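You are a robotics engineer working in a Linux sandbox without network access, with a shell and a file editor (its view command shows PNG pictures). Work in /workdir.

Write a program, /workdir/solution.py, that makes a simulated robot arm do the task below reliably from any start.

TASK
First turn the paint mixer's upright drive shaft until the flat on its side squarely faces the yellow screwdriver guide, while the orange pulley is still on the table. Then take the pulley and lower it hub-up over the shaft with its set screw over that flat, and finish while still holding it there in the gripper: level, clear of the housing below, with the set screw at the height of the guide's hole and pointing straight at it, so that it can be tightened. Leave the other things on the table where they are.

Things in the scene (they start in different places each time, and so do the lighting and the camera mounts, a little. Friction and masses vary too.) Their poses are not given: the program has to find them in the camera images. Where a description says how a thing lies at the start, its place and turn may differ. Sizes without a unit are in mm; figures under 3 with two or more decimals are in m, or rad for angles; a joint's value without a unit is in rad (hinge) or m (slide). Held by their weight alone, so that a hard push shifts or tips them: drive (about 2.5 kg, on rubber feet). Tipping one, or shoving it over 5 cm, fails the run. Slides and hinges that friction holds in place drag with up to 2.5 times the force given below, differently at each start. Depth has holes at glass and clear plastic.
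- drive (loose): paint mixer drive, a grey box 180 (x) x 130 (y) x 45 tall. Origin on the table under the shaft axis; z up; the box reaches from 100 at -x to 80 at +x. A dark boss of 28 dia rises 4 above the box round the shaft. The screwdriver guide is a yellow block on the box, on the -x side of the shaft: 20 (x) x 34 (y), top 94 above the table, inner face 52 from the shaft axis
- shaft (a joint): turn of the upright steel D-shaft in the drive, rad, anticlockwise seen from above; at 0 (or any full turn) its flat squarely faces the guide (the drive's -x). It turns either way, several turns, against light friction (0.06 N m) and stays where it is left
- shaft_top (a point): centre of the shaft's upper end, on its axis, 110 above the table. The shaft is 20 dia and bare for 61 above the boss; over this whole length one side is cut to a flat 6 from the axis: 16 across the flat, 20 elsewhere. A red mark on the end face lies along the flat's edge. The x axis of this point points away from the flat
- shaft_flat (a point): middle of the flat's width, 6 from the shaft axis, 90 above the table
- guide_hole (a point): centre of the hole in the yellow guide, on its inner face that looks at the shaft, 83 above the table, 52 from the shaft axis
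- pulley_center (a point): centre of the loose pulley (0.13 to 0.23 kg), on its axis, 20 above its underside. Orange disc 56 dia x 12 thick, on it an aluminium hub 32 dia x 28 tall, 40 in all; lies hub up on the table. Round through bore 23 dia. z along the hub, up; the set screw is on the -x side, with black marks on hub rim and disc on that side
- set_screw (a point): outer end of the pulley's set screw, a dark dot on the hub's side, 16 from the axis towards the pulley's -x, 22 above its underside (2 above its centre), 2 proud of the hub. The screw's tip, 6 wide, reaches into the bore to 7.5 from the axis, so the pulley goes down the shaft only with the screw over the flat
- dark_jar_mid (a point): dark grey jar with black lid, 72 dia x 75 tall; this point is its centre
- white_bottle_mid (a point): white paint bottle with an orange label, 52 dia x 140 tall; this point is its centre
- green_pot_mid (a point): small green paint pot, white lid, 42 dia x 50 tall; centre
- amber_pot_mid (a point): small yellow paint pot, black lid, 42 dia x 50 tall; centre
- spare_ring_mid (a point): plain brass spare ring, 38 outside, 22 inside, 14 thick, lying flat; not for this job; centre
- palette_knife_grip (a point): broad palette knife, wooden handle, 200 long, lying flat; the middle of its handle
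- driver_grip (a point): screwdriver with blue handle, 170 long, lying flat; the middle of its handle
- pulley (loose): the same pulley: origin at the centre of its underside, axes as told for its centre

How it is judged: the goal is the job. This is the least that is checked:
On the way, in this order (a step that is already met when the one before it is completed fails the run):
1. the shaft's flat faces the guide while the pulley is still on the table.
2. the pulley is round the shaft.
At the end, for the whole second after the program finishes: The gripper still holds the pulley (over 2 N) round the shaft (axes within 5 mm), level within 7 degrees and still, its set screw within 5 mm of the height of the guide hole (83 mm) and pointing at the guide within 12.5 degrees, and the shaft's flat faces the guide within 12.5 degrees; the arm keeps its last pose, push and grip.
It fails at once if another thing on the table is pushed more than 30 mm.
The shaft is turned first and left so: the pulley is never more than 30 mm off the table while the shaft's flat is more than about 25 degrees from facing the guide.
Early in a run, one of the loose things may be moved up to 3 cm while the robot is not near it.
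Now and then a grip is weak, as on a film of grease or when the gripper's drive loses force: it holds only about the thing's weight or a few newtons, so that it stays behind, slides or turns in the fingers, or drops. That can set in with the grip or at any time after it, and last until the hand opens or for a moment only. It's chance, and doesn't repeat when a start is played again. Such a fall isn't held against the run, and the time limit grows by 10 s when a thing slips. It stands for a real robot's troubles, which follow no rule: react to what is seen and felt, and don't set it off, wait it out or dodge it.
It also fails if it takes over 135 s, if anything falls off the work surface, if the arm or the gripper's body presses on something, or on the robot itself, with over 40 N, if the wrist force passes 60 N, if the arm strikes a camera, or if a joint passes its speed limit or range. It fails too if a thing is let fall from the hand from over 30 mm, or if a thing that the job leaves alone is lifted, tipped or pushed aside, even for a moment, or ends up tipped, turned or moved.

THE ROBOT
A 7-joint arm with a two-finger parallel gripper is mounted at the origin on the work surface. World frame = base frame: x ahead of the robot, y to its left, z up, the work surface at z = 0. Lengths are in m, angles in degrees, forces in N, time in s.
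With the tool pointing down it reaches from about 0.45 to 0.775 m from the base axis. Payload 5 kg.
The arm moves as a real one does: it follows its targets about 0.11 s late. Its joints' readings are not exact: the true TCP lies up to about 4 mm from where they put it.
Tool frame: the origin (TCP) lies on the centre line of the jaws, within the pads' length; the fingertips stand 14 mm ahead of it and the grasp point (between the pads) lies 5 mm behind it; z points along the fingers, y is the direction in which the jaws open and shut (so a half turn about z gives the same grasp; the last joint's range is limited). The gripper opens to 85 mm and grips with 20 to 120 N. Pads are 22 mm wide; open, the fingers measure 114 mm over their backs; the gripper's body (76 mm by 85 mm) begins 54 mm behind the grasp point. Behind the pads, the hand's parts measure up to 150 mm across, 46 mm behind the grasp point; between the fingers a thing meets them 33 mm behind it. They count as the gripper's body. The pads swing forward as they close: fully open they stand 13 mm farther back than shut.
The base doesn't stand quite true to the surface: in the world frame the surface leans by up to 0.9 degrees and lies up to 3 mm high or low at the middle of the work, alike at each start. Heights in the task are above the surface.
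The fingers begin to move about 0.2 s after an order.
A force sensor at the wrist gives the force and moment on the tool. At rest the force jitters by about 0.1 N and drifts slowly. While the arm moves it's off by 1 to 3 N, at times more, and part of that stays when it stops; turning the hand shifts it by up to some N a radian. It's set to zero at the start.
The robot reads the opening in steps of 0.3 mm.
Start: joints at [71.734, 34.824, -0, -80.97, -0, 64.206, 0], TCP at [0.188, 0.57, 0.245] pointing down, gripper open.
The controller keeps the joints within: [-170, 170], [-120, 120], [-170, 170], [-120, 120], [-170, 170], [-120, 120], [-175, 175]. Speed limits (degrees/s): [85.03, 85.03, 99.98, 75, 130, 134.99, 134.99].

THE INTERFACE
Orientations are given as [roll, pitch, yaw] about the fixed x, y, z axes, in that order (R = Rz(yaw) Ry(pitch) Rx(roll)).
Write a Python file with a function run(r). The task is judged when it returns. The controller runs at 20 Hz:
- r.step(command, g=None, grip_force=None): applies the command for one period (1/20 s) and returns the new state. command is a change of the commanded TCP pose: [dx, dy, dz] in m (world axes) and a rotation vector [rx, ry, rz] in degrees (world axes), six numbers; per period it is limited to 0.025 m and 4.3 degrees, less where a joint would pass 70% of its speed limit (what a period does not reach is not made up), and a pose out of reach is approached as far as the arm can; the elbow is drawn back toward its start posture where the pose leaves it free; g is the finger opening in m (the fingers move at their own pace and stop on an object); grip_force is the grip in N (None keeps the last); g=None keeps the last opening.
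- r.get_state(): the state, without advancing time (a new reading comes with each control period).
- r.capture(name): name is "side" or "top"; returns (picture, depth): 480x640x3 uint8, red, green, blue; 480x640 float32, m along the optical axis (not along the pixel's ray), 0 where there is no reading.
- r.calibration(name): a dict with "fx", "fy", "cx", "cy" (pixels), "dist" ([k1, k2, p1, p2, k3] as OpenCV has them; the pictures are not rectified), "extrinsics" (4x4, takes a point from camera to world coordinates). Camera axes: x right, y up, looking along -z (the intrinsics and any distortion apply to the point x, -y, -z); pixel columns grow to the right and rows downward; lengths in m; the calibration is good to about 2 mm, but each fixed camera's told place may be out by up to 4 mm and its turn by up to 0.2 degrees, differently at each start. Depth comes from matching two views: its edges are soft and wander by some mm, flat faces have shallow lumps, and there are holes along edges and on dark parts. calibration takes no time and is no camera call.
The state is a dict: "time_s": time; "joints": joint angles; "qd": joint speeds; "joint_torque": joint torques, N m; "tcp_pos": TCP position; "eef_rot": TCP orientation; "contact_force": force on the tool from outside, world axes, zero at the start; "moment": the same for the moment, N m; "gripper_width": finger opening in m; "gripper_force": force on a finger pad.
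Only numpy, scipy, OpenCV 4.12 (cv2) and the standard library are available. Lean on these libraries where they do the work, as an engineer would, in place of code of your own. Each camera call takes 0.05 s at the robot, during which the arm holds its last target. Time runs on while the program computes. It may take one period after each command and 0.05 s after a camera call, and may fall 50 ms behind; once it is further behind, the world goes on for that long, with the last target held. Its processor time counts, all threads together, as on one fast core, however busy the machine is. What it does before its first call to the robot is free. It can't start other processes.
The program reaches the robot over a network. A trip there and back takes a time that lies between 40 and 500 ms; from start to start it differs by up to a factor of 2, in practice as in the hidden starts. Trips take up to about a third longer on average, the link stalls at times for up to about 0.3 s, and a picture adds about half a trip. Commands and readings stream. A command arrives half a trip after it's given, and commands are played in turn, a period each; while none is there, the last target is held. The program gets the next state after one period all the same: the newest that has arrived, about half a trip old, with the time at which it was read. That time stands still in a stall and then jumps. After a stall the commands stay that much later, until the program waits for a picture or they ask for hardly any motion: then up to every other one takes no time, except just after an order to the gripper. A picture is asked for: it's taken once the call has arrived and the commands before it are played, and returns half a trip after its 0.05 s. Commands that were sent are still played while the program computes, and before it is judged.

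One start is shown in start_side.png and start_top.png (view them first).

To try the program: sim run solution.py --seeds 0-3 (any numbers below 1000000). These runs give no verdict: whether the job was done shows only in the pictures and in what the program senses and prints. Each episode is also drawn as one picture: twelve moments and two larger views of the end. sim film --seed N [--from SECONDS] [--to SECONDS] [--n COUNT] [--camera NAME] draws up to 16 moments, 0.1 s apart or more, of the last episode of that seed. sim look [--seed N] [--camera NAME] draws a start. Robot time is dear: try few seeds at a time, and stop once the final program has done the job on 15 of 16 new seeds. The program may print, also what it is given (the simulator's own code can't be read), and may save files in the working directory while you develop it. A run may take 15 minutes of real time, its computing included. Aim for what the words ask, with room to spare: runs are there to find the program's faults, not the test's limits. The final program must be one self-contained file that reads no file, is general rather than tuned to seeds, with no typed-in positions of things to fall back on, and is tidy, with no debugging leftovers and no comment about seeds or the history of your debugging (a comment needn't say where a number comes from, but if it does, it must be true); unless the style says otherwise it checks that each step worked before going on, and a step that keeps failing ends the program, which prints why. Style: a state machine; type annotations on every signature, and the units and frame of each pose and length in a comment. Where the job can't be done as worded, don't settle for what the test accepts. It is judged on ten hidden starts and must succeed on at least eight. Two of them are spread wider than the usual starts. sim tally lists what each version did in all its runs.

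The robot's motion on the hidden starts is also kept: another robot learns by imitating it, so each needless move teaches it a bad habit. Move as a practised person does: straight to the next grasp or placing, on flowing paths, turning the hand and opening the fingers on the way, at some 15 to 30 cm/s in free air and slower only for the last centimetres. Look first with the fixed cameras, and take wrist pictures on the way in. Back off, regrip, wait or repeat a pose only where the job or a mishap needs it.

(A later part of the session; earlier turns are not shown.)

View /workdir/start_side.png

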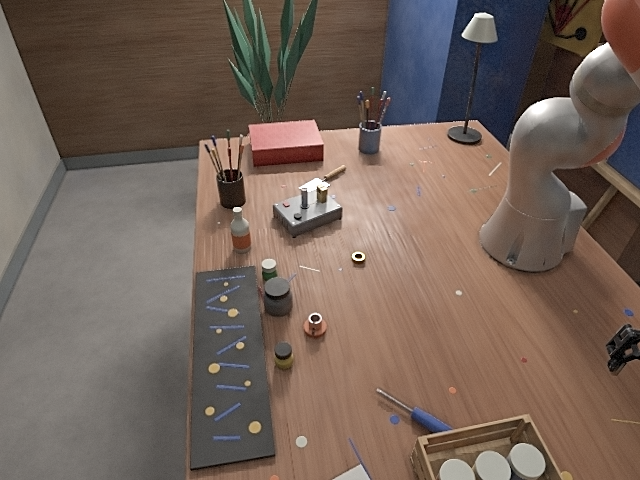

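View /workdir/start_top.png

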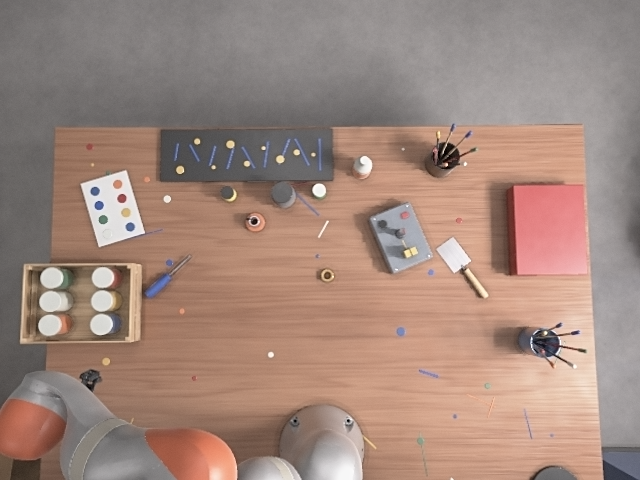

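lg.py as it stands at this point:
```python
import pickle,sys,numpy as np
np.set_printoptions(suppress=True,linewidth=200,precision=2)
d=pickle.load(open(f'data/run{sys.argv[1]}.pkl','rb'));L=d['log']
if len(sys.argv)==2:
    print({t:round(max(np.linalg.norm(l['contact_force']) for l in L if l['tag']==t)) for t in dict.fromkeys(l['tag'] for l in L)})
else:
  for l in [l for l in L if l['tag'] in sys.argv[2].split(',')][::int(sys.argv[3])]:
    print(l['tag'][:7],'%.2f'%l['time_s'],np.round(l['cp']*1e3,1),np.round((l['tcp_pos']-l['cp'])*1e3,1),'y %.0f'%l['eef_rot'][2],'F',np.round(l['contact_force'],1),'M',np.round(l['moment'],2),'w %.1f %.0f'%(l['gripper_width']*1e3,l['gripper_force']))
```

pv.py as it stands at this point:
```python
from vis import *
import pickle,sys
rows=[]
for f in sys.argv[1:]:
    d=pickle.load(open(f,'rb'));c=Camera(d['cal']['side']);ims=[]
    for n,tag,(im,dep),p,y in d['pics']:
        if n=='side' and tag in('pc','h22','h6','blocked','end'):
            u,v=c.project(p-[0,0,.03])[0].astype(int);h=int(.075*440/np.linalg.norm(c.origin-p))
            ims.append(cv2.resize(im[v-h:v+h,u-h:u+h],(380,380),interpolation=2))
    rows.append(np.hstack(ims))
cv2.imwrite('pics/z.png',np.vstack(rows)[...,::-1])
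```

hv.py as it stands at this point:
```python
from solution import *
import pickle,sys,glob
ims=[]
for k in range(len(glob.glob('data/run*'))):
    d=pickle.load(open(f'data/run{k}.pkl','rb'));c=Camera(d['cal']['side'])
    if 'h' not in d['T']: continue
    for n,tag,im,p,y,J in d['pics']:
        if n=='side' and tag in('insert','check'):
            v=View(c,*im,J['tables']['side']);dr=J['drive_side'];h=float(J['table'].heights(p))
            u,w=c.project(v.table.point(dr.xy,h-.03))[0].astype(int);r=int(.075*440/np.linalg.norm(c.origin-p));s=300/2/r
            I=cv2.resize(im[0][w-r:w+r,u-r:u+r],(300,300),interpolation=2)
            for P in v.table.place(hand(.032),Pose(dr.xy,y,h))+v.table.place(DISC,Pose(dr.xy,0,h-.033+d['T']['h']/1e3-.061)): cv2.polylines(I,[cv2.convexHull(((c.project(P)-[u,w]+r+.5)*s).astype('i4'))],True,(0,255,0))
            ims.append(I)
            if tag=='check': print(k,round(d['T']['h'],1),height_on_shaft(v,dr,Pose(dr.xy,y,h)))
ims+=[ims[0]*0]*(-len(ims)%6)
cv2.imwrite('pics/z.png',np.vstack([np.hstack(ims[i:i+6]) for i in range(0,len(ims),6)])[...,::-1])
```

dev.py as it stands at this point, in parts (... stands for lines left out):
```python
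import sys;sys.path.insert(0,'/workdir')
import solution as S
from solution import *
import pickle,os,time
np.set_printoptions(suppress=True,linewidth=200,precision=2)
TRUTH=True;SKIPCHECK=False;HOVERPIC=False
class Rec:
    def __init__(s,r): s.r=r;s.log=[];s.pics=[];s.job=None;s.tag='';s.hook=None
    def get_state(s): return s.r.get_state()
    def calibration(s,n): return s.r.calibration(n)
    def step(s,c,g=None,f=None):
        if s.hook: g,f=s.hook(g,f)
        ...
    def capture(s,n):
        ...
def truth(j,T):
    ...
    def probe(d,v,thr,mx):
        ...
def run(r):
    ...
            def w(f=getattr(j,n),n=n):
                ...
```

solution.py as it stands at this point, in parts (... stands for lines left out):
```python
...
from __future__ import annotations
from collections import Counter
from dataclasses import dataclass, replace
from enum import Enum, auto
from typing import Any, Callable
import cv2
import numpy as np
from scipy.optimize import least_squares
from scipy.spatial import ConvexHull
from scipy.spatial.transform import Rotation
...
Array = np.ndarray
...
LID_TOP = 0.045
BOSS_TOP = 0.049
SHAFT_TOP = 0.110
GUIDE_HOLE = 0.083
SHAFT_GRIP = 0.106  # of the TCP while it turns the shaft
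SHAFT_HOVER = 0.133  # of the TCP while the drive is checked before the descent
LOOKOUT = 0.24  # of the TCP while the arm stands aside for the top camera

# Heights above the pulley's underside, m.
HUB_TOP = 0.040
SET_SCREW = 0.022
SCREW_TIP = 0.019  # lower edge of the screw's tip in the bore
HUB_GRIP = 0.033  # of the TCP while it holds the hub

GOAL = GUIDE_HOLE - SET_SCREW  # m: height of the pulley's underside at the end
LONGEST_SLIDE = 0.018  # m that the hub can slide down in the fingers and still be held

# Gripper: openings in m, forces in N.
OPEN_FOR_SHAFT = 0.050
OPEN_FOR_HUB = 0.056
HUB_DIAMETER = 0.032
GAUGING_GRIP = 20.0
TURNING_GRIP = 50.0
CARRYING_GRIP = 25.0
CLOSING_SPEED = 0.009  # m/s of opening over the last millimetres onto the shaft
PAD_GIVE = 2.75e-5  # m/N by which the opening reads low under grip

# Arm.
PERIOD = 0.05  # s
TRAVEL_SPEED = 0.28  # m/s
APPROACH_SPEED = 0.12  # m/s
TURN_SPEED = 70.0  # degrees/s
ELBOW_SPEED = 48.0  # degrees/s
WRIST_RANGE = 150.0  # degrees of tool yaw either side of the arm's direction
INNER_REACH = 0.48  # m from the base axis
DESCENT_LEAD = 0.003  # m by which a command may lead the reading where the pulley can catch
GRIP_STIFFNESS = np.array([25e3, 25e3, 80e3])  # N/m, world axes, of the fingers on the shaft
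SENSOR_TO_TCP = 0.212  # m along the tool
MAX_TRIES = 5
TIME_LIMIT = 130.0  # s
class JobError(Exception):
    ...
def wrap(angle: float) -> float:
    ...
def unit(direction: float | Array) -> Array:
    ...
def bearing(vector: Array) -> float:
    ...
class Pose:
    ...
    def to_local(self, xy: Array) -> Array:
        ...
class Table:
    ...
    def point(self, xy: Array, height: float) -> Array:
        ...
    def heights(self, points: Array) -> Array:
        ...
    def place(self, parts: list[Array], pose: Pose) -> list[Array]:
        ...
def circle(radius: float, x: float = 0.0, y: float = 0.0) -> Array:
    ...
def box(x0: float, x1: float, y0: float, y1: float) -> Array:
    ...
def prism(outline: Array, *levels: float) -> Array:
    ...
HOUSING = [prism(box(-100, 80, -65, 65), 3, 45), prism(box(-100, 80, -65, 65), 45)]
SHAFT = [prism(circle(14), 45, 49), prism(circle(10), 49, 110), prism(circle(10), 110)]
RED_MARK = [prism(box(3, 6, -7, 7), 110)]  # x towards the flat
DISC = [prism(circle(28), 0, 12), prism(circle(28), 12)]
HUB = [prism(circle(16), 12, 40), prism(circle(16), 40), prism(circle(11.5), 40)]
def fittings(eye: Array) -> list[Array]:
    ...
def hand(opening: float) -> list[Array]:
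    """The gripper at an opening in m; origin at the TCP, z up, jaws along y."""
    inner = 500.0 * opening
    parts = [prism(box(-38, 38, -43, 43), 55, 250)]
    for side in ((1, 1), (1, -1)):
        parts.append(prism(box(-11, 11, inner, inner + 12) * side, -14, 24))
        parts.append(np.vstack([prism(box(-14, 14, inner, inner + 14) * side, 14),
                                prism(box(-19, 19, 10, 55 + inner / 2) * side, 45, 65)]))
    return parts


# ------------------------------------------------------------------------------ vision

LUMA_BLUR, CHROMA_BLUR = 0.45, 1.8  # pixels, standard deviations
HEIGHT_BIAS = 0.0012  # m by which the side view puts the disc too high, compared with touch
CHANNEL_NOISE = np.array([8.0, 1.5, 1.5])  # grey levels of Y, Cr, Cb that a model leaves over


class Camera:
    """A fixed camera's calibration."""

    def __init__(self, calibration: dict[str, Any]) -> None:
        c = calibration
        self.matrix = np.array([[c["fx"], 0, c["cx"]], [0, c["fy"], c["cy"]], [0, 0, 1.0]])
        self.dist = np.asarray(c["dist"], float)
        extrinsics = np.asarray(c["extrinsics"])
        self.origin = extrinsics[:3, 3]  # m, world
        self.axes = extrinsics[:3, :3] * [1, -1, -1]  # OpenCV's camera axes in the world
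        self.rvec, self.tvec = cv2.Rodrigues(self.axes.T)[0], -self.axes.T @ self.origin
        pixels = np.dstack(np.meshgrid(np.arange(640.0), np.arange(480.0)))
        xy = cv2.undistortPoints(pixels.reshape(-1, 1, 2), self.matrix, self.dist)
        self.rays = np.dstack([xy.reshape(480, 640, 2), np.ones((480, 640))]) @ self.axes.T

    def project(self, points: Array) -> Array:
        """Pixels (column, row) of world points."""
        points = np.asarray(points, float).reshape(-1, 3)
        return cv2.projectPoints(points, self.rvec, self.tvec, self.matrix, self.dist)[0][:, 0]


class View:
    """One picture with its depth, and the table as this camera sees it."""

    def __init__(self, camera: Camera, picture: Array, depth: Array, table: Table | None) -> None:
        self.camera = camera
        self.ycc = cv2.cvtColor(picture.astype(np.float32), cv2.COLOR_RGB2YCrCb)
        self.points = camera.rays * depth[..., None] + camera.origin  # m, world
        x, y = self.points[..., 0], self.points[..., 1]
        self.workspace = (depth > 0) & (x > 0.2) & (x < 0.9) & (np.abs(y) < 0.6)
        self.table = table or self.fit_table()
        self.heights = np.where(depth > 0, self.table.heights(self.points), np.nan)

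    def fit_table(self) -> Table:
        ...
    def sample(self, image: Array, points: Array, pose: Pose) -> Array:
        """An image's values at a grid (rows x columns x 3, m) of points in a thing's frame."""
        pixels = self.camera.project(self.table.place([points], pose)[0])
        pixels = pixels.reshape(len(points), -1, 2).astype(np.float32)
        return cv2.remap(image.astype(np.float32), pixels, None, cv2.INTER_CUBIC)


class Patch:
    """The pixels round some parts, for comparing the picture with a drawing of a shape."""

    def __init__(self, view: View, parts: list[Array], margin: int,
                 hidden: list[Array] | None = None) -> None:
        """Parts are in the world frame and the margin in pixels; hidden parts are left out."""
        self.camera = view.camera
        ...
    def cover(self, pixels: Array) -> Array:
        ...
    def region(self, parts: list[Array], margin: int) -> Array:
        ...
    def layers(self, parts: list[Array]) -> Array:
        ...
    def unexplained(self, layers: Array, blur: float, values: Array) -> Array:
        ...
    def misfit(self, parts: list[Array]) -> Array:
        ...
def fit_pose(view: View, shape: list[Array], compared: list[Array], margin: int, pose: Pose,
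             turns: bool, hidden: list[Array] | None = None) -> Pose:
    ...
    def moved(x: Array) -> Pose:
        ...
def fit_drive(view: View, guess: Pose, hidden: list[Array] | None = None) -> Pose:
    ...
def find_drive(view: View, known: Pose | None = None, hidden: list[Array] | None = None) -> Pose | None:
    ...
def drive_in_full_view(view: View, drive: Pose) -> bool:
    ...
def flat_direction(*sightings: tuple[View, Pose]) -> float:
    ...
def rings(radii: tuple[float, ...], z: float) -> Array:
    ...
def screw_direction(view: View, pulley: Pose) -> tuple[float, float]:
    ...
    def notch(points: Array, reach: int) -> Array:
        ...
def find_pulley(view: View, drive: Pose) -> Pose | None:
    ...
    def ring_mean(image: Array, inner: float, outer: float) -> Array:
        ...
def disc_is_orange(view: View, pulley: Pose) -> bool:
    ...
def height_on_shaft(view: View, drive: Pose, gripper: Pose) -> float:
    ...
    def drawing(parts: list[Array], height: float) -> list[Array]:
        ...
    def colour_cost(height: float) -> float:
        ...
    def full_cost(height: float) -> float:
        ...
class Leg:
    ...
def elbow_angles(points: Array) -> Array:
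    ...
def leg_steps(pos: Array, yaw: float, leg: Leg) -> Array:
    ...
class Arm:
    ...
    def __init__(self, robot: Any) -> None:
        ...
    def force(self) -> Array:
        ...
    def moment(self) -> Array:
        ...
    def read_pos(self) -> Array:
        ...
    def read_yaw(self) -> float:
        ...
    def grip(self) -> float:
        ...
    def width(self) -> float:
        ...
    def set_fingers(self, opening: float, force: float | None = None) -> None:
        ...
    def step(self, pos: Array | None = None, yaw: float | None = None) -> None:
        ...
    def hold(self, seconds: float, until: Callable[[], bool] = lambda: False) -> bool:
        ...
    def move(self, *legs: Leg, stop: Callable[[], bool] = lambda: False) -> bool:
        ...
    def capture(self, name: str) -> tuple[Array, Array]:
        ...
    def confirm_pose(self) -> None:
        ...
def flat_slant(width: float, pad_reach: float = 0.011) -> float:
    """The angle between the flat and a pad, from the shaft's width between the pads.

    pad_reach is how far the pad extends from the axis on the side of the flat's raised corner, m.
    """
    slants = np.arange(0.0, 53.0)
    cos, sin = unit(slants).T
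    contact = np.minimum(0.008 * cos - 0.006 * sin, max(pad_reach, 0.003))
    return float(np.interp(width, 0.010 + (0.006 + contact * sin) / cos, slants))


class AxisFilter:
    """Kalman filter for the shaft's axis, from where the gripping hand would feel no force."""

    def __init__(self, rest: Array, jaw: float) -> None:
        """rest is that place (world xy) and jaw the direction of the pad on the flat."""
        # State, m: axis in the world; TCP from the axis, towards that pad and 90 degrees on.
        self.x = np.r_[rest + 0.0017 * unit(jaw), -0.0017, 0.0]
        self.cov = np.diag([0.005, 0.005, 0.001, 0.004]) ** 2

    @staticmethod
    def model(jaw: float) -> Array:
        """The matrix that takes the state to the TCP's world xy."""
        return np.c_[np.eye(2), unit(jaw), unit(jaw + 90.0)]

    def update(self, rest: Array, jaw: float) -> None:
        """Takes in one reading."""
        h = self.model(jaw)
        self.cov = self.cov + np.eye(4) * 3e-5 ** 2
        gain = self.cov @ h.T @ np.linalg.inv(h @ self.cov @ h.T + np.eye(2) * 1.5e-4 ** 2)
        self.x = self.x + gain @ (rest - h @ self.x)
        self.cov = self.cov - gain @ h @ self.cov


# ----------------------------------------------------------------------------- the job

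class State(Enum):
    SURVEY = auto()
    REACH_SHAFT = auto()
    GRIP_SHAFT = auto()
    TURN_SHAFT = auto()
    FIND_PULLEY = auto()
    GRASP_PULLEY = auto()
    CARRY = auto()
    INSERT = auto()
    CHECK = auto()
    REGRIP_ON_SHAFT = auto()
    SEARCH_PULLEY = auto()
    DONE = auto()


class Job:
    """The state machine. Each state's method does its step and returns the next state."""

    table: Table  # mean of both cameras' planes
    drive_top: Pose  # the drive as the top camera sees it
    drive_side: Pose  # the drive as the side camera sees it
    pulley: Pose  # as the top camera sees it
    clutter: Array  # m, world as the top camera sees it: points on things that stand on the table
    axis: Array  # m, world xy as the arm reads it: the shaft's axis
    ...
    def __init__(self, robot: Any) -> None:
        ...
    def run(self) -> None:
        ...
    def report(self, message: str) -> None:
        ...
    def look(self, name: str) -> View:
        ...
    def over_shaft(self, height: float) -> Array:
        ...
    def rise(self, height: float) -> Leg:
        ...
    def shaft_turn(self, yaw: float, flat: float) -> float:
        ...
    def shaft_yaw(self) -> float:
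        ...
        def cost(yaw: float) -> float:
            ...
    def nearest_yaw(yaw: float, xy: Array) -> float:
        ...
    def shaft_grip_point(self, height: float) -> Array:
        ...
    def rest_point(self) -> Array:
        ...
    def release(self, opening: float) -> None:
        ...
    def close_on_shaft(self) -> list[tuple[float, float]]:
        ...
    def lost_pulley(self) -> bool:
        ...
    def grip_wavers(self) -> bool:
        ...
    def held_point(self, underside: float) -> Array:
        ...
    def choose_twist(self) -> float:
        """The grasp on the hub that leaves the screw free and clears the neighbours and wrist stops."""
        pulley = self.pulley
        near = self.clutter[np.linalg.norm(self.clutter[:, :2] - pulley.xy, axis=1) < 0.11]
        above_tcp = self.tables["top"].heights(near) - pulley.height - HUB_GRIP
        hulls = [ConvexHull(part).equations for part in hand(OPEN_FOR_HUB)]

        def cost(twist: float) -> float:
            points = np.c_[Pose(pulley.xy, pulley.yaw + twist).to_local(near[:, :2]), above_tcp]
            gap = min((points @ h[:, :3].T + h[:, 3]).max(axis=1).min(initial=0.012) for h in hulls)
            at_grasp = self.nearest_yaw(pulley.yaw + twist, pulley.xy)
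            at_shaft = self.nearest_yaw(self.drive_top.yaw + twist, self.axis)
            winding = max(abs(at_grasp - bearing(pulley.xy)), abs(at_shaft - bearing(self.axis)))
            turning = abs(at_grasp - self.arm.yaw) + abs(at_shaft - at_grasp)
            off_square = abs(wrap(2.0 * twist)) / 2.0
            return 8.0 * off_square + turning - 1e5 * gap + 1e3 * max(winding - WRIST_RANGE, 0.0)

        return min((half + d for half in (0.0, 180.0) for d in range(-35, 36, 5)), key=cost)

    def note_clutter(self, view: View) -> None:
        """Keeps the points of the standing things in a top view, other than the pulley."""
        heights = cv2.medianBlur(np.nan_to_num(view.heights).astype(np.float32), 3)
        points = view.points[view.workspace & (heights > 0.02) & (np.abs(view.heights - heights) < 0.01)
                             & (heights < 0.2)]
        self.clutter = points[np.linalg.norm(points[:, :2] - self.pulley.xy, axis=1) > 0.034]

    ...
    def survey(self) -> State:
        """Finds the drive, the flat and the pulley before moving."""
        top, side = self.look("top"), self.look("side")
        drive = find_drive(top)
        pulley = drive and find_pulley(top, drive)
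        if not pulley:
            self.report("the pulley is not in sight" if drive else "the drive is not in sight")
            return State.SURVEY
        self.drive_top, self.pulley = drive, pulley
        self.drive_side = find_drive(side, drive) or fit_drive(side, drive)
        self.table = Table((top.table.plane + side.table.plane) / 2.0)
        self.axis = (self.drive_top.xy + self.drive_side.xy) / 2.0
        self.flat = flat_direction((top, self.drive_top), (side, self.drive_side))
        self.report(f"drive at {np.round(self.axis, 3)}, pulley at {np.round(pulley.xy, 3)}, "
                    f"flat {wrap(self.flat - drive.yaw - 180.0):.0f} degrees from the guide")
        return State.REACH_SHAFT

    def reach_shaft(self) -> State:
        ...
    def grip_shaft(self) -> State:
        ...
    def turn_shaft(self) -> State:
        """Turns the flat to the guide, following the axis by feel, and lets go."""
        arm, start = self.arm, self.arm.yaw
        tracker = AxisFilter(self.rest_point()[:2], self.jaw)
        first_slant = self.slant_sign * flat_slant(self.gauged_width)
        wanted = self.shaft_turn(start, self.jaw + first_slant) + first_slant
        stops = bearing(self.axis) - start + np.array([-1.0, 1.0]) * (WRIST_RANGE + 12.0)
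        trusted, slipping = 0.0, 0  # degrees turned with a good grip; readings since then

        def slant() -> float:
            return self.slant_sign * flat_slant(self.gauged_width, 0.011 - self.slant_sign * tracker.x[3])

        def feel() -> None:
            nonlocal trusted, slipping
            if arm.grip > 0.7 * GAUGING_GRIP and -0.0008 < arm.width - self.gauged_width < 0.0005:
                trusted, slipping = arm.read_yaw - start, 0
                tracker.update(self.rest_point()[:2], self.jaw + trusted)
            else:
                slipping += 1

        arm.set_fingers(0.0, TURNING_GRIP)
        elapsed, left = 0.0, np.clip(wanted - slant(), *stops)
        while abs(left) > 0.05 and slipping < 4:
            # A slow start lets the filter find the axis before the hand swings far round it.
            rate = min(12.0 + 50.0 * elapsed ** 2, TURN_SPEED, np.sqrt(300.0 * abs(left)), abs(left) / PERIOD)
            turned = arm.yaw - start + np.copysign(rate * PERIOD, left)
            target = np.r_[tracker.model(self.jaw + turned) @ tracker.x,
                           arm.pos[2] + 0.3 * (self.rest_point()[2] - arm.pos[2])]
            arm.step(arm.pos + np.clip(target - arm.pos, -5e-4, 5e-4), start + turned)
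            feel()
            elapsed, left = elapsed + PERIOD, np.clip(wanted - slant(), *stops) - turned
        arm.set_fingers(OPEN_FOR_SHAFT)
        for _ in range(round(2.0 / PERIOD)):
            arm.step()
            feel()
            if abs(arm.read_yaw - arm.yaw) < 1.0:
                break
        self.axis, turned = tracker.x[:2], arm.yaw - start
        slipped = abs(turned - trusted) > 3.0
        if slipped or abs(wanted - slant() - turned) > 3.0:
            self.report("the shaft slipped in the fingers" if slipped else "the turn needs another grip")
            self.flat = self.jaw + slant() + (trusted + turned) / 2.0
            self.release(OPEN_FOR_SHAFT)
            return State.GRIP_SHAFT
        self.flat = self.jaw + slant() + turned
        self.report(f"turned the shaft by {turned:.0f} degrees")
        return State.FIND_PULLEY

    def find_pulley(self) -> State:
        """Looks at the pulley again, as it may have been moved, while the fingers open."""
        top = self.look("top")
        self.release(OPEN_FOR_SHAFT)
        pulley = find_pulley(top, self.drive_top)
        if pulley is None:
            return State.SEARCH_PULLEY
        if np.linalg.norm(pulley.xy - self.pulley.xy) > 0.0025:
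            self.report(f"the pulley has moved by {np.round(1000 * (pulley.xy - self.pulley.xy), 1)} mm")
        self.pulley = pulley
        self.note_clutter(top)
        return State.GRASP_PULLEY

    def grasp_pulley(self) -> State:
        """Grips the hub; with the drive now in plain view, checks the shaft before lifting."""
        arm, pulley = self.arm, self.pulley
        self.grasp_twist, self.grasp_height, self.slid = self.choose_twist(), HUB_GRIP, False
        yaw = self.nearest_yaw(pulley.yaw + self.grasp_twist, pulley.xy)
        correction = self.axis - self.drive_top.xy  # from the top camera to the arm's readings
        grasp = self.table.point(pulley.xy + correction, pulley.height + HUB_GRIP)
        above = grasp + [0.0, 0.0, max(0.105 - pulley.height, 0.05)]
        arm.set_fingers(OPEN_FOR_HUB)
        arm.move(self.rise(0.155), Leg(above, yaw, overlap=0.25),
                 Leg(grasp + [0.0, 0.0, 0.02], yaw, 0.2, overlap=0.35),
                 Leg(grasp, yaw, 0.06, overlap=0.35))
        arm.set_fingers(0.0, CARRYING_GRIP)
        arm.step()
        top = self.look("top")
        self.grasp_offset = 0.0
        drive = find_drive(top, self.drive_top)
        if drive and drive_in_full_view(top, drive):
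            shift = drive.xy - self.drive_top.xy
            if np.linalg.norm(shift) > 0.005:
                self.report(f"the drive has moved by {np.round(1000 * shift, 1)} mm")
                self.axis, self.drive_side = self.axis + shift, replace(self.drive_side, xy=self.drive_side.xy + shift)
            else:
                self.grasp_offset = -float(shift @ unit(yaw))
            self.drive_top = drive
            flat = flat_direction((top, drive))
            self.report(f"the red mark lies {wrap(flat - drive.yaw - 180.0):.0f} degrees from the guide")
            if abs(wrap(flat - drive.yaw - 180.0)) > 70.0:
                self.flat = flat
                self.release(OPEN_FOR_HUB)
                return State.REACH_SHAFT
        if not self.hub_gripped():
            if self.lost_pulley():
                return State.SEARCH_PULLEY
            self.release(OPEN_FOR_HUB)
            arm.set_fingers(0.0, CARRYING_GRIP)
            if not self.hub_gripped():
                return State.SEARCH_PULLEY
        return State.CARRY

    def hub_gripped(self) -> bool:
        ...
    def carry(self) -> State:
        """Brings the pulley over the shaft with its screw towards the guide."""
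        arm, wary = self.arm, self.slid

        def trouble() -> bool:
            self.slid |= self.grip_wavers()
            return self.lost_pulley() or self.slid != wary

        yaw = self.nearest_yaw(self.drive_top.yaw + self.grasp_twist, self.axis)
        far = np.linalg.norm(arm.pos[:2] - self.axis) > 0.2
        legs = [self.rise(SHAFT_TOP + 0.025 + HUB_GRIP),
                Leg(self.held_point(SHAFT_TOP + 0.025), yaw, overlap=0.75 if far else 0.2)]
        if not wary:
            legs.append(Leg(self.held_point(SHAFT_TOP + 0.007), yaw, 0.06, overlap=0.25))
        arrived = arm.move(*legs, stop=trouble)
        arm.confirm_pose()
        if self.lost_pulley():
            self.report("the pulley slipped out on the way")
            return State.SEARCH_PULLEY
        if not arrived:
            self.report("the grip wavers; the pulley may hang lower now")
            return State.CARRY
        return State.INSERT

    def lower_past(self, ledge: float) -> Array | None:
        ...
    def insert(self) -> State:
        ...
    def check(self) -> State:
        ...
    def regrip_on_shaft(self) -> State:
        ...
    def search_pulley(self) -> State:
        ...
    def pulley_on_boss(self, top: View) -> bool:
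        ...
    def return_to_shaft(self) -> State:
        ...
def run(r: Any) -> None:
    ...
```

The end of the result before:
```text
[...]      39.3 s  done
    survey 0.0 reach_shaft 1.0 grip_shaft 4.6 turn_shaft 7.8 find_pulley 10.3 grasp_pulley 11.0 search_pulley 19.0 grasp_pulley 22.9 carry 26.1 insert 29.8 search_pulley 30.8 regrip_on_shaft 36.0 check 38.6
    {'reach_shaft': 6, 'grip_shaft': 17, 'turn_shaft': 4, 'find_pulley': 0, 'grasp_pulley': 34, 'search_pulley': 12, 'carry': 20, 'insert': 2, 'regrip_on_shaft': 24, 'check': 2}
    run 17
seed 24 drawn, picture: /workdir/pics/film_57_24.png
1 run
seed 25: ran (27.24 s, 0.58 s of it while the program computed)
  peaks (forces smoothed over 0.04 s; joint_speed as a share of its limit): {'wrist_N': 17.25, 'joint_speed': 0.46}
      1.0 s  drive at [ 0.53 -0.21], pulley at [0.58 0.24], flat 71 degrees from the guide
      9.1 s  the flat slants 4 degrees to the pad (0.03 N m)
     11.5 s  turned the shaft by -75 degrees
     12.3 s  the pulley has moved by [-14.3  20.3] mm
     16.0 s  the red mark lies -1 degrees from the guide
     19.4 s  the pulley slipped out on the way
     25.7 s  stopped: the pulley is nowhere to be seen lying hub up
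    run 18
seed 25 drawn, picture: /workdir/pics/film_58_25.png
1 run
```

```bash
cd /workdir; python3 lg.py 17 grasp_pulley 3 | sed -n 22,44p| cut -c9-; python3 lg.py 16 regrip_on_shaft 2 | cut -c9-; python3 - <<'E'
import pickle,numpy as np,cv2,glob
from solution import *
d=pickle.load(open('data/run18.pkl','rb'))
cv2.imwrite('pics/z.png',np.hstack([cv2.resize(p[2][0][120:340,200:480],None,fx=3,fy=3,interpolation=2) for p in d['pics'][-2:]])[...,::-1])
for k in range(19):
    d=pickle.load(open(f'data/run{k}.pkl','rb'));J=d['pics'][-1][5];L=d['log'];g=[l for l in L if l['tag']=='carry'][0]
    print(k,np.round([1e3*t.point(J['pulley'].xy,0)[2] for t in J['tables'].values()],1),np.round(J['pulley'].xy,2),np.round(g['contact_force'],1),round(g['gripper_force']),round(g['cp'][2]*1e3,1))
E
```

View /workdir/pics/z.png

```text
14.17 [ 531.1 -293.4   32.9] [ 0.2  0.  67. ] y 98 F [ 0.8 -0.3  1.6] M [-0.02 -0.    0.  ] w 56.0 0
14.32 [ 531.1 -293.4   26.6] [ 0.1 -0.1 45.6] y 98 F [ 0.5 -0.3 -0.2] M [-0.01  0.01  0.  ] w 56.0 0
14.47 [ 531.1 -293.4   25.8] [-0.1  0.1 22.1] y 98 F [ 0.7 -0.4 -1.3] M [-0.01  0.   -0.  ] w 56.0 0
15.24 [ 531.1 -293.4   25.8] [ 0.1 -0.3  0.5] y 98 F [-4.2 -0.2 16. ] M [0.03 0.77 0.02] w 30.4 34
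15.41 [ 531.1 -293.4   25.8] [ 0.1 -0.2  0.4] y 98 F [-4.1 -0.2 16. ] M [0.04 0.75 0.02] w 30.4 34
15.56 [ 531.1 -293.4   25.8] [ 0.1 -0.2  0.4] y 98 F [-4.  0. 16.] M [0.11 0.71 0.01] w 30.4 34
15.69 [ 531.1 -293.4   25.8] [ 0.1 -0.3  0.5] y 98 F [-4.   0.1 16.2] M [0.1  0.73 0.  ] w 30.4 34
15.86 [ 531.1 -293.4   25.8] [ 0.1 -0.2  0.4] y 98 F [-4.1 -0.  16.2] M [0.09 0.72 0.01] w 30.4 34
16.01 [ 531.1 -293.4   25.8] [ 0.1 -0.3  0.4] y 98 F [-4.1  0.  16.2] M [0.1  0.72 0.  ] w 30.4 34
16.12 [ 531.1 -293.4   25.8] [ 0.1 -0.2  0.4] y 98 F [-4.   0.  16.2] M [0.09 0.72 0.  ] w 30.4 34
16.32 [ 531.1 -293.4   25.8] [ 0.1 -0.3  0.5] y 98 F [-4.1 -0.  16.3] M [0.09 0.72 0.  ] w 30.4 34
16.47 [ 531.1 -293.4   25.8] [ 0.1 -0.3  0.5] y 98 F [-3.9  0.1 16.3] M [ 0.1   0.72 -0.  ] w 30.4 34
16.57 [ 531.1 -293.4   25.8] [ 0.1 -0.2  0.4] y 98 F [-4.1 -0.  16.3] M [0.1  0.73 0.  ] w 30.4 34
16.74 [ 531.1 -293.4   25.8] [ 0.1 -0.2  0.5] y 98 F [-4.1  0.  16.3] M [ 0.09  0.73 -0.  ] w 30.4 34
16.92 [ 531.1 -293.4   25.8] [ 0.1 -0.2  0.4] y 98 F [-4.1  0.  16.3] M [0.1  0.72 0.  ] w 30.4 34
17.03 [ 531.1 -293.4   25.8] [ 0.1 -0.2  0.5] y 98 F [-4.1  0.1 16.3] M [0.1  0.73 0.01] w 30.4 34
17.21 [ 531.1 -293.4   25.8] [ 0.1 -0.3  0.5] y 98 F [-4.2  0.1 16.4] M [ 0.1   0.73 -0.  ] w 30.4 34
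17.38 [ 531.1 -293.4   25.8] [ 0.  -0.   0.1] y 98 F [-0.1 -0.3 -0.2] M [-0.01  0.01 -0.01] w 42.5 0
17.51 [ 531.1 -293.4   25.8] [ 0. -0.  0.] y 98 F [-0.  -0.2 -0. ] M [-0.01  0.   -0.  ] w 56.0 0
17.66 [ 531.1 -293.4   25.8] [ 0. -0.  0.] y 98 F [-0.  -0.2 -0.1] M [-0.01  0.   -0.  ] w 56.0 0
17.82 [ 531.1 -293.4   25.8] [-0. -0. -0.] y 98 F [ 0.1 -0.3  0.1] M [-0.01  0.   -0.  ] w 56.0 0
17.95 [ 531.1 -293.4   25.8] [-0. -0.  0.] y 98 F [ 0.2 -0.3 -0.1] M [-0.01 -0.   -0.01] w 54.5 0
18.07 [ 531.1 -293.4   25.8] [-0. -0. -0.] y 98 F [-0.  -0.2 -0. ] M [-0.01 -0.   -0.  ] w 37.9 0
38.85 [517.  110.6  87.8] [0.3 0.  0.8] y -24 F [-7.3 -2.5 39.2] M [-0.8   1.81 -0.05] w 30.1 28
38.94 [517.  110.6  87.8] [0.3 0.  0.9] y -24 F [-7.2 -2.6 39.2] M [-0.79  1.81 -0.06] w 30.1 28
39.06 [517.  110.6  87.8] [0.3 0.  0.9] y -24 F [-7.3 -2.5 39.2] M [-0.79  1.81 -0.06] w 30.1 28
39.13 [517.  110.6  87.8] [0.3 0.  0.8] y -24 F [-7.3 -2.5 39. ] M [-0.79  1.81 -0.05] w 30.1 28
39.26 [517.  110.6  87.8] [ 0.3 -0.   0.9] y -24 F [-7.3 -2.6 39.1] M [-0.79  1.81 -0.06] w 30.1 28
39.35 [517.  110.6  87.8] [0.3 0.  0.9] y -24 F [-7.3 -2.3 39.3] M [-0.73  1.82 -0.06] w 30.1 28
39.45 [517.  110.6  87.8] [0.3 0.1 0.6] y -24 F [ 0.4  0.4 -0.3] M [-0.02  0.06 -0.05] w 33.6 0
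39.56 [517.  110.6  87.8] [0. 0. 0.] y -24 F [1.4 0.3 0.1] M [-0.   -0.   -0.05] w 49.4 0
39.64 [517.  110.6  86.1] [0.  0.  1.7] y -24 F [1.4 0.5 0. ] M [-0.   -0.   -0.05] w 56.0 0
39.76 [517.  110.6  80.1] [-0.1  0.   7.6] y -24 F [1.4 0.4 0.1] M [ 0.   -0.   -0.05] w 56.0 0
39.86 [517.  110.6  76.1] [-0.   0.1 11.7] y -24 F [1.4 0.4 0. ] M [-0.   -0.   -0.05] w 56.0 0
39.96 [517.  110.6  75.8] [ 0.  0. 12.] y -24 F [ 1.4  0.3 -0. ] M [-0.   -0.   -0.05] w 56.0 0
40.06 [517.  110.6  75.8] [ 0.  0. 12.] y -24 F [1.5 0.3 0.3] M [-0.   -0.   -0.05] w 56.0 0
40.14 [517.  110.6  75.8] [ 0.1  0.1 11.2] y -24 F [1.5 0.3 1.1] M [-0.   -0.   -0.05] w 56.0 0
40.25 [517.  110.6  75.8] [0.1 0.1 6.7] y -24 F [ 0.9 -0.  -0.3] M [-0.    0.   -0.05] w 56.0 0
40.33 [517.  110.6  75.8] [-0.   0.   2.8] y -24 F [ 1.4  0.5 -0.3] M [-0.01 -0.01 -0.05] w 56.0 0
40.45 [517.  110.6  75.8] [-0.1  0.   0.2] y -24 F [ 1.4  0.4 -0.4] M [-0.01  0.   -0.05] w 56.0 0
40.55 [517.  110.6  75.8] [-0.  0.  0.] y -24 F [ 1.5  0.4 -0.2] M [-0.   -0.01 -0.05] w 55.4 0
40.63 [517.  110.6  75.8] [0. 0. 0.] y -24 F [ 1.3  0.5 -0.3] M [-0.01 -0.01 -0.05] w 43.9 0
40.72 [517.  110.6  75.8] [0.  0.1 0. ] y -24 F [ 1.4  0.3 -0.2] M [-0.   -0.01 -0.06] w 31.6 0
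40.85 [517.  110.6  76. ] [ 0.1  0.  -0.1] y -24 F [0.7 0.2 4.1] M [-0.08  0.16 -0.05] w 30.4 26
40.93 [517.  110.6  78. ] [ 0.   0.  -2.1] y -24 F [0.6 0.1 4.2] M [-0.08  0.16 -0.05] w 30.4 26
41.05 [517.  110.6  81.8] [ 0.1 -0.  -5.9] y -24 F [0.6 0.2 4.1] M [-0.08  0.16 -0.05] w 30.4 26
41.15 [517.  110.6  85.6] [ 0.1  0.  -9.7] y -24 F [0.6 0.1 4.2] M [-0.08  0.16 -0.05] w 30.4 26
41.25 [517.  110.6  87.6] [  0.    0.  -11.7] y -24 F [0.6 0.1 4.2] M [-0.08  0.16 -0.05] w 30.4 26
0 [-4.   3.3] [ 0.64 -0.18] [-0.8 -1.   3.7] 25 32.8
1 [-0.4 -1.6] [0.61 0.22] [-1.3 -0.2  3.1] 25 32.1
2 [-0.8  3.1] [ 0.69 -0.15] [-1.3 -0.3  2.8] 25 34.2
3 [-4.  -7.7] [ 0.59 -0.17] [1.3 1.7 4. ] 25 27.3
4 [-4.6 -2.5] [0.45 0.18] [-0.6 -0.4  6.3] 24 29.6
5 [-3.4 -1.4] [ 0.49 -0.18] [-1.6  0.3  6. ] 25 30.7
6 [-9.  -0.8] [ 0.6  -0.14] [ 1.2 -0.5  3.4] 26 28.2
7 [-9.  -4.8] [0.52 0.22] [-1.5 -0.4  5.4] 25 26.2
8 [ 1.7 -2.8] [ 0.43 -0.23] [-1.8  0.3  7. ] 24 32.5
9 [4.3 1.3] [ 0.58 -0.18] [0.8 0.5 2.9] 25 35.9
10 [-5.4 -5.6] [0.61 0.3 ] [-1.1 -2.6  3.3] 25 27.6
11 [ 1. -4.] [0.6  0.23] [-0.2  0.   3.8] 25 31.6
12 [-3.6 -1.4] [ 0.49 -0.18] [-1.6  0.3  5.9] 24 30.6
13 [ 1.1 -4. ] [0.6  0.23] [-0.5 -0.3  4.1] 25 31.6
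14 [ 2.  -2.9] [ 0.43 -0.23] [-1.8  0.1  7.1] 24 32.7
15 [-9.  -0.8] [ 0.6  -0.14] [ 1.4 -0.4  3.7] 25 28.2
16 [-9.1 -0.6] [ 0.6  -0.14] [ 1.3 -0.5  4.3] 25 28.2
17 [-11.8  -2.6] [ 0.53 -0.28] [-5.3  0.7 19. ] 25 25.9
18 [-12.    0.3] [0.57 0.26] [-0.9 -0.5  4.8] 24 27.3
```

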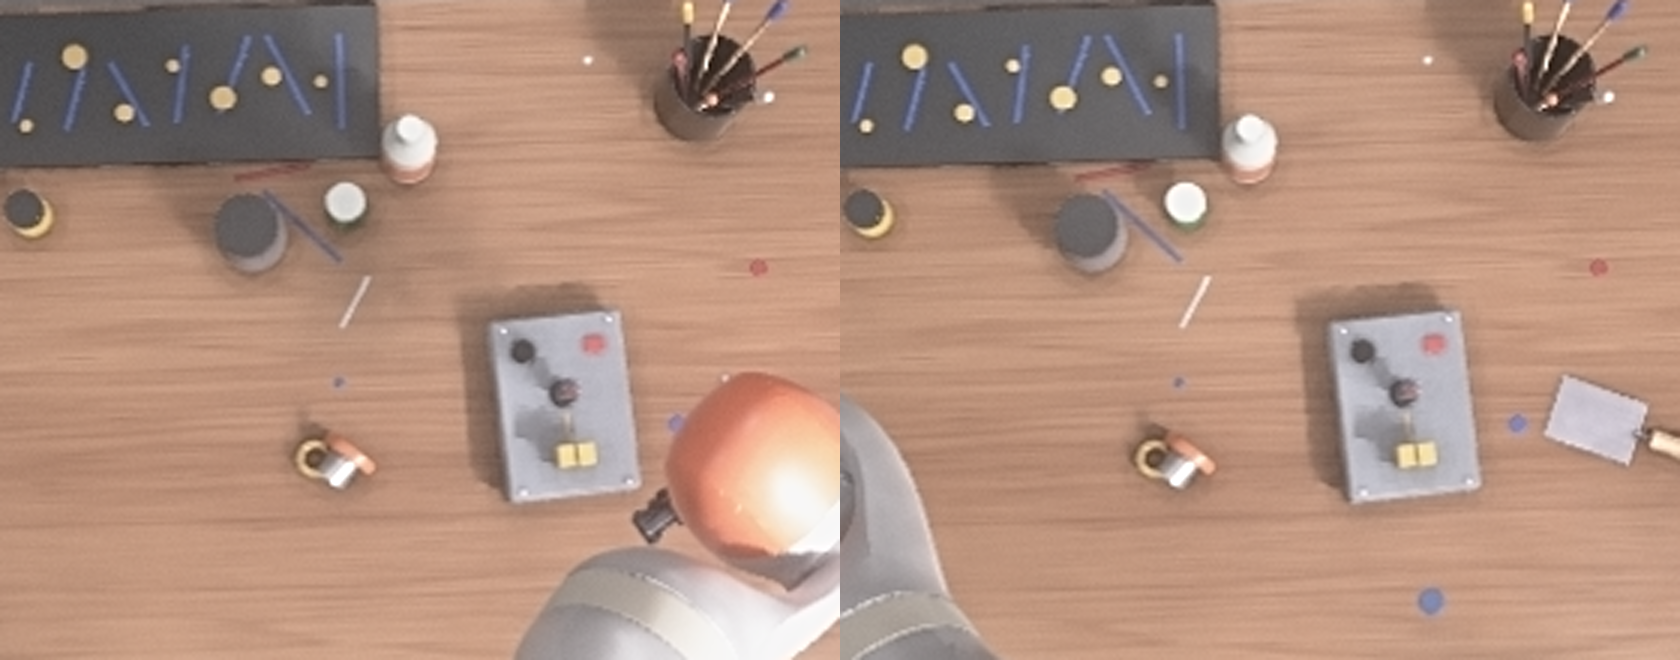

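```bash
cd /workdir; python3 - <<'E'
s=open('solution.py').read()
def rep(a,b):
    global s
    assert s.count(a)==1,(s.count(a),a);s=s.replace(a,b)
def between(a,b,new):
    global s
    i=s.index(a);j=s.index(b,i);s=s[:i]+new+s[j:]
rep("HUB_GRIP = 0.033","HUB_GRIP = 0.034")
rep('''    """One picture with its depth, and the table as this camera sees it."""
''','''    """One picture with its depth. Shapes are drawn on the given table, or else on the one seen."""
''')
rep('''        self.table = table or self.fit_table()
        self.heights = np.where(depth > 0, self.table.heights(self.points), np.nan)
''','''        seen = self.fit_table()
        self.table = table or seen
        self.heights = np.where(depth > 0, seen.heights(self.points), np.nan)
''')
rep('''class Patch:''','''def merge_tables(top: Table, side: Table) -> Table:
    """The table from both cameras' planes, within the 3 mm of z = 0 that it has at the middle."""
    middle = np.array([0.55, 0.0, 1.0])
    slope = (top.plane[:2] + side.plane[:2]) / 2.0
    level = np.clip((0.25 * top.plane + 0.75 * side.plane) @ middle, -0.003, 0.003)  # side is nearer
    return Table(np.r_[slope, level - slope @ middle[:2]])


class Patch:''')
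rep('''        top, side = self.look("top"), self.look("side")
''','''        self.tables.clear()
        top, side = self.look("top"), self.look("side")
        self.table = top.table = self.tables["top"] = merge_tables(top.table, side.table)
''')
rep("        self.table = Table((top.table.plane + side.table.plane) / 2.0)\n","")
rep("table: Table  # mean of both cameras' planes","table: Table  # from both cameras")
rep("clutter: Array  # m, world as the top camera sees it: points on things that stand on the table","clutter: Array  # m: world x, y and height of points on standing things, from the top camera")
rep('self.tables["top"].heights(near) - pulley.height','near[:, 2] - pulley.height')
between("        points = view.points[view.workspace & (heights > 0.02)","        self.clutter =",'''        standing = view.workspace & (heights > 0.02) & (heights < 0.2) & (np.abs(view.heights - heights) < 0.01)
        points = np.c_[view.points[standing][:, :2], heights[standing]]
''')
rep("    return float(np.interp(width, 0.010","    return float(np.interp(width - GAUGE_BIAS, 0.010")
rep("PAD_GIVE = 2.75e-5  # m/N by which the opening reads low under grip\n","PAD_GIVE = 2.75e-5  # m/N by which the opening reads low under grip\nGAUGE_BIAS = 0.0002  # m by which the shaft's width still reads high after allowing for that\n")
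s=s.replace("FIND_PULLEY","RECHECK_PULLEY").replace("def find_pulley(self)","def recheck_pulley(self)")
rep('''            self.release(OPEN_FOR_HUB)
            arm.set_fingers(0.0, CARRYING_GRIP)
''','''            on_disc = arm.force[2] > 12.0
            self.release(OPEN_FOR_HUB)
            if on_disc:
                self.grasp_height += 0.004
                arm.move(Leg(arm.pos + [0.0, 0.0, 0.004], yaw))
            arm.set_fingers(0.0, CARRYING_GRIP)
''')
between("        far = np.linalg.norm(arm.pos[:2] - self.axis) > 0.2","        if not wary:",'''        hover = self.held_point(SHAFT_TOP + 0.025)
        lift = np.r_[arm.pos[:2], max(hover[2], arm.pos[2])]
        distance = np.linalg.norm(hover - lift)
        if distance > 0.25 and self.way_is_open():
            # Set off once 3 cm up, and finish the climb shortly before the shaft.
            climb = (lift[2] - arm.pos[2] + 0.01) * TRAVEL_SPEED / (distance - 0.07)
            overlap = 0.3 + max(lift[2] - arm.pos[2] - 0.03, 0.0) / max(climb, 0.05)
            legs = [Leg(lift, arm.yaw, max(climb, 0.05)), Leg(hover, yaw, overlap=overlap)]
        else:
            legs = [Leg(lift, arm.yaw, 0.2), Leg(hover, yaw, overlap=0.3)]
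''')
rep('''    def note_clutter(self''','''    def way_is_open(self) -> bool:
        """Whether nothing but the drive stands near the line from the pulley to the shaft."""
        way = self.drive_top.xy - self.pulley.xy
        along, across = Pose(self.pulley.xy, bearing(way)).to_local(self.clutter[:, :2]).T
        off_drive = np.linalg.norm(self.clutter[:, :2] - self.drive_top.xy, axis=1) > 0.16
        return not (off_drive & (along > 0.0) & (along < np.linalg.norm(way)) & (np.abs(across) < 0.055)).any()

    def note_clutter(self''')
open('solution.py','w').write(s)
E
sed -i 's/;SKIPCHECK=False/;SKIPCHECK=False/' dev.py
cat > tr.py <<'E'
from solution import *
import pickle,sys
# clearance of the carried pulley's underside over the drive, and speed profile
for k in sys.argv[1:]:
    d=pickle.load(open(f'data/run{k}.pkl','rb'));J=d['pics'][-1][5];L=[l for l in d['log'] if l['tag']=='carry']
    P=np.array([l['cp'] for l in L]);q=Pose(J['axis'],J['drive_top'].yaw).to_local(P[:,:2]);h=J['table'].heights(P)-.034
    box_d=lambda c,e:np.linalg.norm(np.maximum(abs(q-c)-e,0),axis=1)
    print(k,[round(1e3*(h[m].min()-t)) for m,t in((box_d([-.01,0],[.09,.065])<.035,.054),(box_d([-.062,0],[.01,.017])<.035,.094),((np.linalg.norm(q,axis=1)<.045)&(np.linalg.norm(q,axis=1)>.004),.11)) if m.any()],[(round(1e3*a),round(1e3*b)) for a,b in zip(np.linalg.norm(q,axis=1)[::7],h[::7])])
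E
sim run dev.py --seeds 24-31 | grep -v -e printed -e drawn -e "drive at"; python3 tr.py $(seq 19 26)
```

```text
seed 24: ran (37.32 s, 0.82 s of it while the program computed)
  peaks (forces smoothed over 0.04 s; joint_speed as a share of its limit): {'wrist_N': 19.48, 'joint_speed': 0.52}
      7.8 s  the flat slants -10 degrees to the pad (-0.12 N m)
     10.3 s  turned the shaft by 91 degrees
     15.0 s  the drive has moved by [23.6 -0.9] mm
     15.0 s  the red mark lies 19 degrees from the guide
     24.9 s  the set screw is -1.2 mm from the hole's height, the grip 25 N
     24.9 s  done
    survey 0.0 reach_shaft 1.0 grip_shaft 4.6 turn_shaft 7.8 recheck_pulley 10.3 grasp_pulley 11.0 carry 15.2 insert 19.0 check 23.9
    {'reach_shaft': 3, 'grip_shaft': 17, 'turn_shaft': 3, 'recheck_pulley': 0, 'grasp_pulley': 4, 'carry': 4, 'insert': 2, 'check': 2}
    TRUTH screw height err -0.9  lateral F -0.0 0.1  flat 1.4 (Mz 0.07)
    run 20
seed 25: ran (43.22 s, 0.66 s of it while the program computed)
  peaks (forces smoothed over 0.04 s; joint_speed as a share of its limit): {'wrist_N': 41.23, 'joint_speed': 0.54}
      9.1 s  the flat slants 1 degrees to the pad (0.04 N m)
     11.5 s  turned the shaft by -72 degrees
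     12.2 s  the pulley has moved by [-14.4  20.2] mm
     15.9 s  the red mark lies -1 degrees from the guide
     21.7 s  the pulley met the shaft [ 9. -2.] mm from its axis
     22.8 s  the pulley met the shaft [10.  4.] mm from its axis
     28.1 s  the set screw is -1.7 mm from the hole's height, the grip 25 N
     28.1 s  done
    survey 0.0 reach_shaft 1.0 grip_shaft 5.7 turn_shaft 9.1 recheck_pulley 11.5 grasp_pulley 12.2 carry 16.1 insert 20.3 check 27.4
    {'reach_shaft': 3, 'grip_shaft': 18, 'turn_shaft': 6, 'recheck_pulley': 0, 'grasp_pulley': 6, 'carry': 5, 'insert': 42, 'check': 2}
    TRUTH screw height err -0.5  lateral F 0.9 0.1  flat 0.9 (Mz 0.03)
    run 21
seed 26: ran (38.28 s, 0.65 s of it while the program computed)
  peaks (forces smoothed over 0.04 s; joint_speed as a share of its limit): {'wrist_N': 36.4, 'joint_speed': 0.47}
      5.4 s  the drive has moved by [-27.7   2.4] mm
      8.9 s  the flat slants -5 degrees to the pad (-0.10 N m)
     11.9 s  turned the shaft by 129 degrees
     15.7 s  the red mark lies 3 degrees from the guide
     20.8 s  the pulley met the shaft [13. -4.] mm from its axis
     25.8 s  the set screw is -1.7 mm from the hole's height, the grip 25 N
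     25.8 s  done
    survey 0.0 reach_shaft 0.9 grip_shaft 5.4 turn_shaft 8.9 recheck_pulley 11.9 grasp_pulley 12.5 carry 15.9 insert 19.6 check 25.2
    {'reach_shaft': 3, 'grip_shaft': 22, 'turn_shaft': 6, 'recheck_pulley': 0, 'grasp_pulley': 9, 'carry': 6, 'insert': 22, 'check': 2}
    TRUTH screw height err -1.1  lateral F 1.6 0.2  flat -0.9 (Mz -0.07)
    run 22
seed 27: ran (33.87 s, 0.68 s of it while the program computed)
  peaks (forces smoothed over 0.04 s; joint_speed as a share of its limit): {'wrist_N': 31.74, 'joint_speed': 0.48}
      7.5 s  the flat slants -10 degrees to the pad (-0.06 N m)
      9.5 s  turned the shaft by 56 degrees
     13.2 s  the drive has moved by [ 13.8 -16.1] mm
     13.2 s  the red mark lies 14 degrees from the guide
     21.4 s  the set screw is -0.7 mm from the hole's height, the grip 25 N
     21.4 s  done
    survey 0.0 reach_shaft 0.9 grip_shaft 4.3 turn_shaft 7.5 recheck_pulley 9.5 grasp_pulley 10.2 carry 13.4 insert 15.9 check 20.6
    {'reach_shaft': 3, 'grip_shaft': 11, 'turn_shaft': 5, 'recheck_pulley': 0, 'grasp_pulley': 10, 'carry': 4, 'insert': 2, 'check': 2}
    TRUTH screw height err -0.6  lateral F 1.7 -0.1  flat 1.2 (Mz 0.02)
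    run 19
seed 28: ran (40.42 s, 0.86 s of it while the program computed)
  peaks (forces smoothed over 0.04 s; joint_speed as a share of its limit): {'wrist_N': 26.87, 'joint_speed': 0.53}
      5.7 s  the drive has moved by [-17.9  -4.3] mm
      9.2 s  the flat slants 3 degrees to the pad (0.03 N m)
     11.8 s  turned the shaft by 102 degrees
     16.6 s  the red mark lies 10 degrees from the guide
     22.3 s  the pulley met the shaft [11. -8.] mm from its axis
     23.3 s  the pulley met the shaft [ 7. -8.] mm from its axis
     28.3 s  the set screw is +0.3 mm from the hole's height, the grip 25 N
     28.3 s  done
    survey 0.0 reach_shaft 0.8 grip_shaft 5.7 turn_shaft 9.2 recheck_pulley 11.8 grasp_pulley 12.3 carry 16.7 insert 21.2 check 27.6
    {'reach_shaft': 3, 'grip_shaft': 20, 'turn_shaft': 6, 'recheck_pulley': 0, 'grasp_pulley': 15, 'carry': 8, 'insert': 24, 'check': 3}
    TRUTH screw height err -1.3  lateral F 0.8 -0.2  flat 0.9 (Mz 0.00)
    run 23
seed 29: ran (39.06 s, 0.65 s of it while the program computed)
  peaks (forces smoothed over 0.04 s; joint_speed as a share of its limit): {'wrist_N': 31.01, 'joint_speed': 0.51}
      5.7 s  the drive has moved by [28.1 -3.6] mm
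      9.3 s  the flat slants -1 degrees to the pad (-0.07 N m)
     11.5 s  turned the shaft by 55 degrees
     16.0 s  the red mark lies -25 degrees from the guide
     21.1 s  the pulley met the shaft [-4. -3.] mm from its axis
     26.4 s  the set screw is -2.7 mm from the hole's height, the grip 25 N
     26.4 s  done
    survey 0.0 reach_shaft 1.0 grip_shaft 5.7 turn_shaft 9.3 recheck_pulley 11.5 grasp_pulley 12.2 carry 16.1 insert 19.7 check 25.6
    {'reach_shaft': 3, 'grip_shaft': 12, 'turn_shaft': 13, 'recheck_pulley': 1, 'grasp_pulley': 12, 'carry': 5, 'insert': 29, 'check': 3}
    TRUTH screw height err -0.5  lateral F -1.7 -0.1  flat -1.4 (Mz -0.09)
    run 24
seed 30: ran (48.14 s, 0.88 s of it while the program computed)
  peaks (forces smoothed over 0.04 s; joint_speed as a share of its limit): {'wrist_N': 59.75, 'joint_speed': 0.47}
      9.2 s  the flat slants -1 degrees to the pad (-0.10 N m)
     12.8 s  turned the shaft by 155 degrees
     13.6 s  the pulley has moved by [-19.6  20.2] mm
     16.9 s  the red mark lies -10 degrees from the guide
     18.9 s  the pulley slipped out on the way
     22.3 s  found the pulley at [0.5  0.17], 0 mm up
     25.1 s  the red mark lies -10 degrees from the guide
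     34.7 s  the set screw is -0.7 mm from the hole's height, the grip 25 N
     34.7 s  done
    survey 0.0 reach_shaft 1.3 grip_shaft 5.8 turn_shaft 9.2 recheck_pulley 12.8 grasp_pulley 13.6 carry 17.0 search_pulley 18.9 grasp_pulley 22.3 carry 25.3 insert 28.5 check 33.8
    {'reach_shaft': 4, 'grip_shaft': 21, 'turn_shaft': 6, 'recheck_pulley': 0, 'grasp_pulley': 7, 'carry': 7, 'search_pulley': 3, 'insert': 3, 'check': 3}
    TRUTH screw height err -0.4  lateral F -0.1 0.0  flat -1.4 (Mz -0.01)
    run 26
seed 31: ran (38.08 s, 0.65 s of it while the program computed)
  peaks (forces smoothed over 0.04 s; joint_speed as a share of its limit): {'wrist_N': 38.53, 'joint_speed': 0.56}
      7.8 s  the flat slants 5 degrees to the pad (0.03 N m)
     11.0 s  turned the shaft by -123 degrees
     11.9 s  the pulley has moved by [ 9.8 17.1] mm
     16.5 s  the red mark lies 9 degrees from the guide
     25.3 s  the set screw is +0.3 mm from the hole's height, the grip 25 N
     25.3 s  done
    survey 0.0 reach_shaft 1.1 grip_shaft 4.6 turn_shaft 7.8 recheck_pulley 11.0 grasp_pulley 11.9 carry 16.7 insert 19.6 check 24.5
    {'reach_shaft': 6, 'grip_shaft': 15, 'turn_shaft': 9, 'recheck_pulley': 2, 'grasp_pulley': 14, 'carry': 6, 'insert': 3, 'check': 2}
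    TRUTH screw height err -0.5  lateral F 0.9 0.2  flat 1.3 (Mz 0.03)
    run 25
8 run
19 [63, 25] [(278, 0), (278, 29), (235, 95), (139, 133), (43, 135), (0, 129), (0, 117), (0, 117)]
20 [63, 25] [(561, 0), (561, 12), (559, 41), (493, 69), (397, 98), (301, 126), (205, 135), (110, 135), (20, 135), (0, 123), (0, 117)]
21 [63, 7] [(469, 0), (469, 16), (461, 51), (405, 86), (340, 121), (276, 136), (211, 136), (147, 136), (82, 135), (20, 135), (4, 126), (4, 117)]
22 [63, 25] [(350, 0), (350, 22), (332, 71), (275, 120), (217, 135), (158, 135), (100, 135), (42, 135), (3, 134), (2, 117), (2, 117)]
23 [63, 41, 7] [(608, 0), (608, 12), (606, 38), (554, 65), (479, 92), (403, 118), (327, 136), (252, 136), (176, 136), (101, 136), (27, 135), (4, 126), (4, 117)]
24 [63, 24] [(495, 0), (495, 14), (489, 47), (413, 79), (317, 112), (221, 134), (125, 135), (31, 135), (3, 126), (3, 117), (3, 117)]
25 [63, 25] [(257, 0), (256, 32), (227, 103), (162, 134), (95, 135), (29, 135), (0, 129), (0, 117), (0, 117)]
26 [63, 25] [(289, 0), (289, 28), (268, 91), (209, 133), (204, 135), (204, 135), (287, 8), (282, 63), (232, 122), (168, 136), (103, 135), (38, 135), (1, 132), (0, 117), (0, 117)]
```

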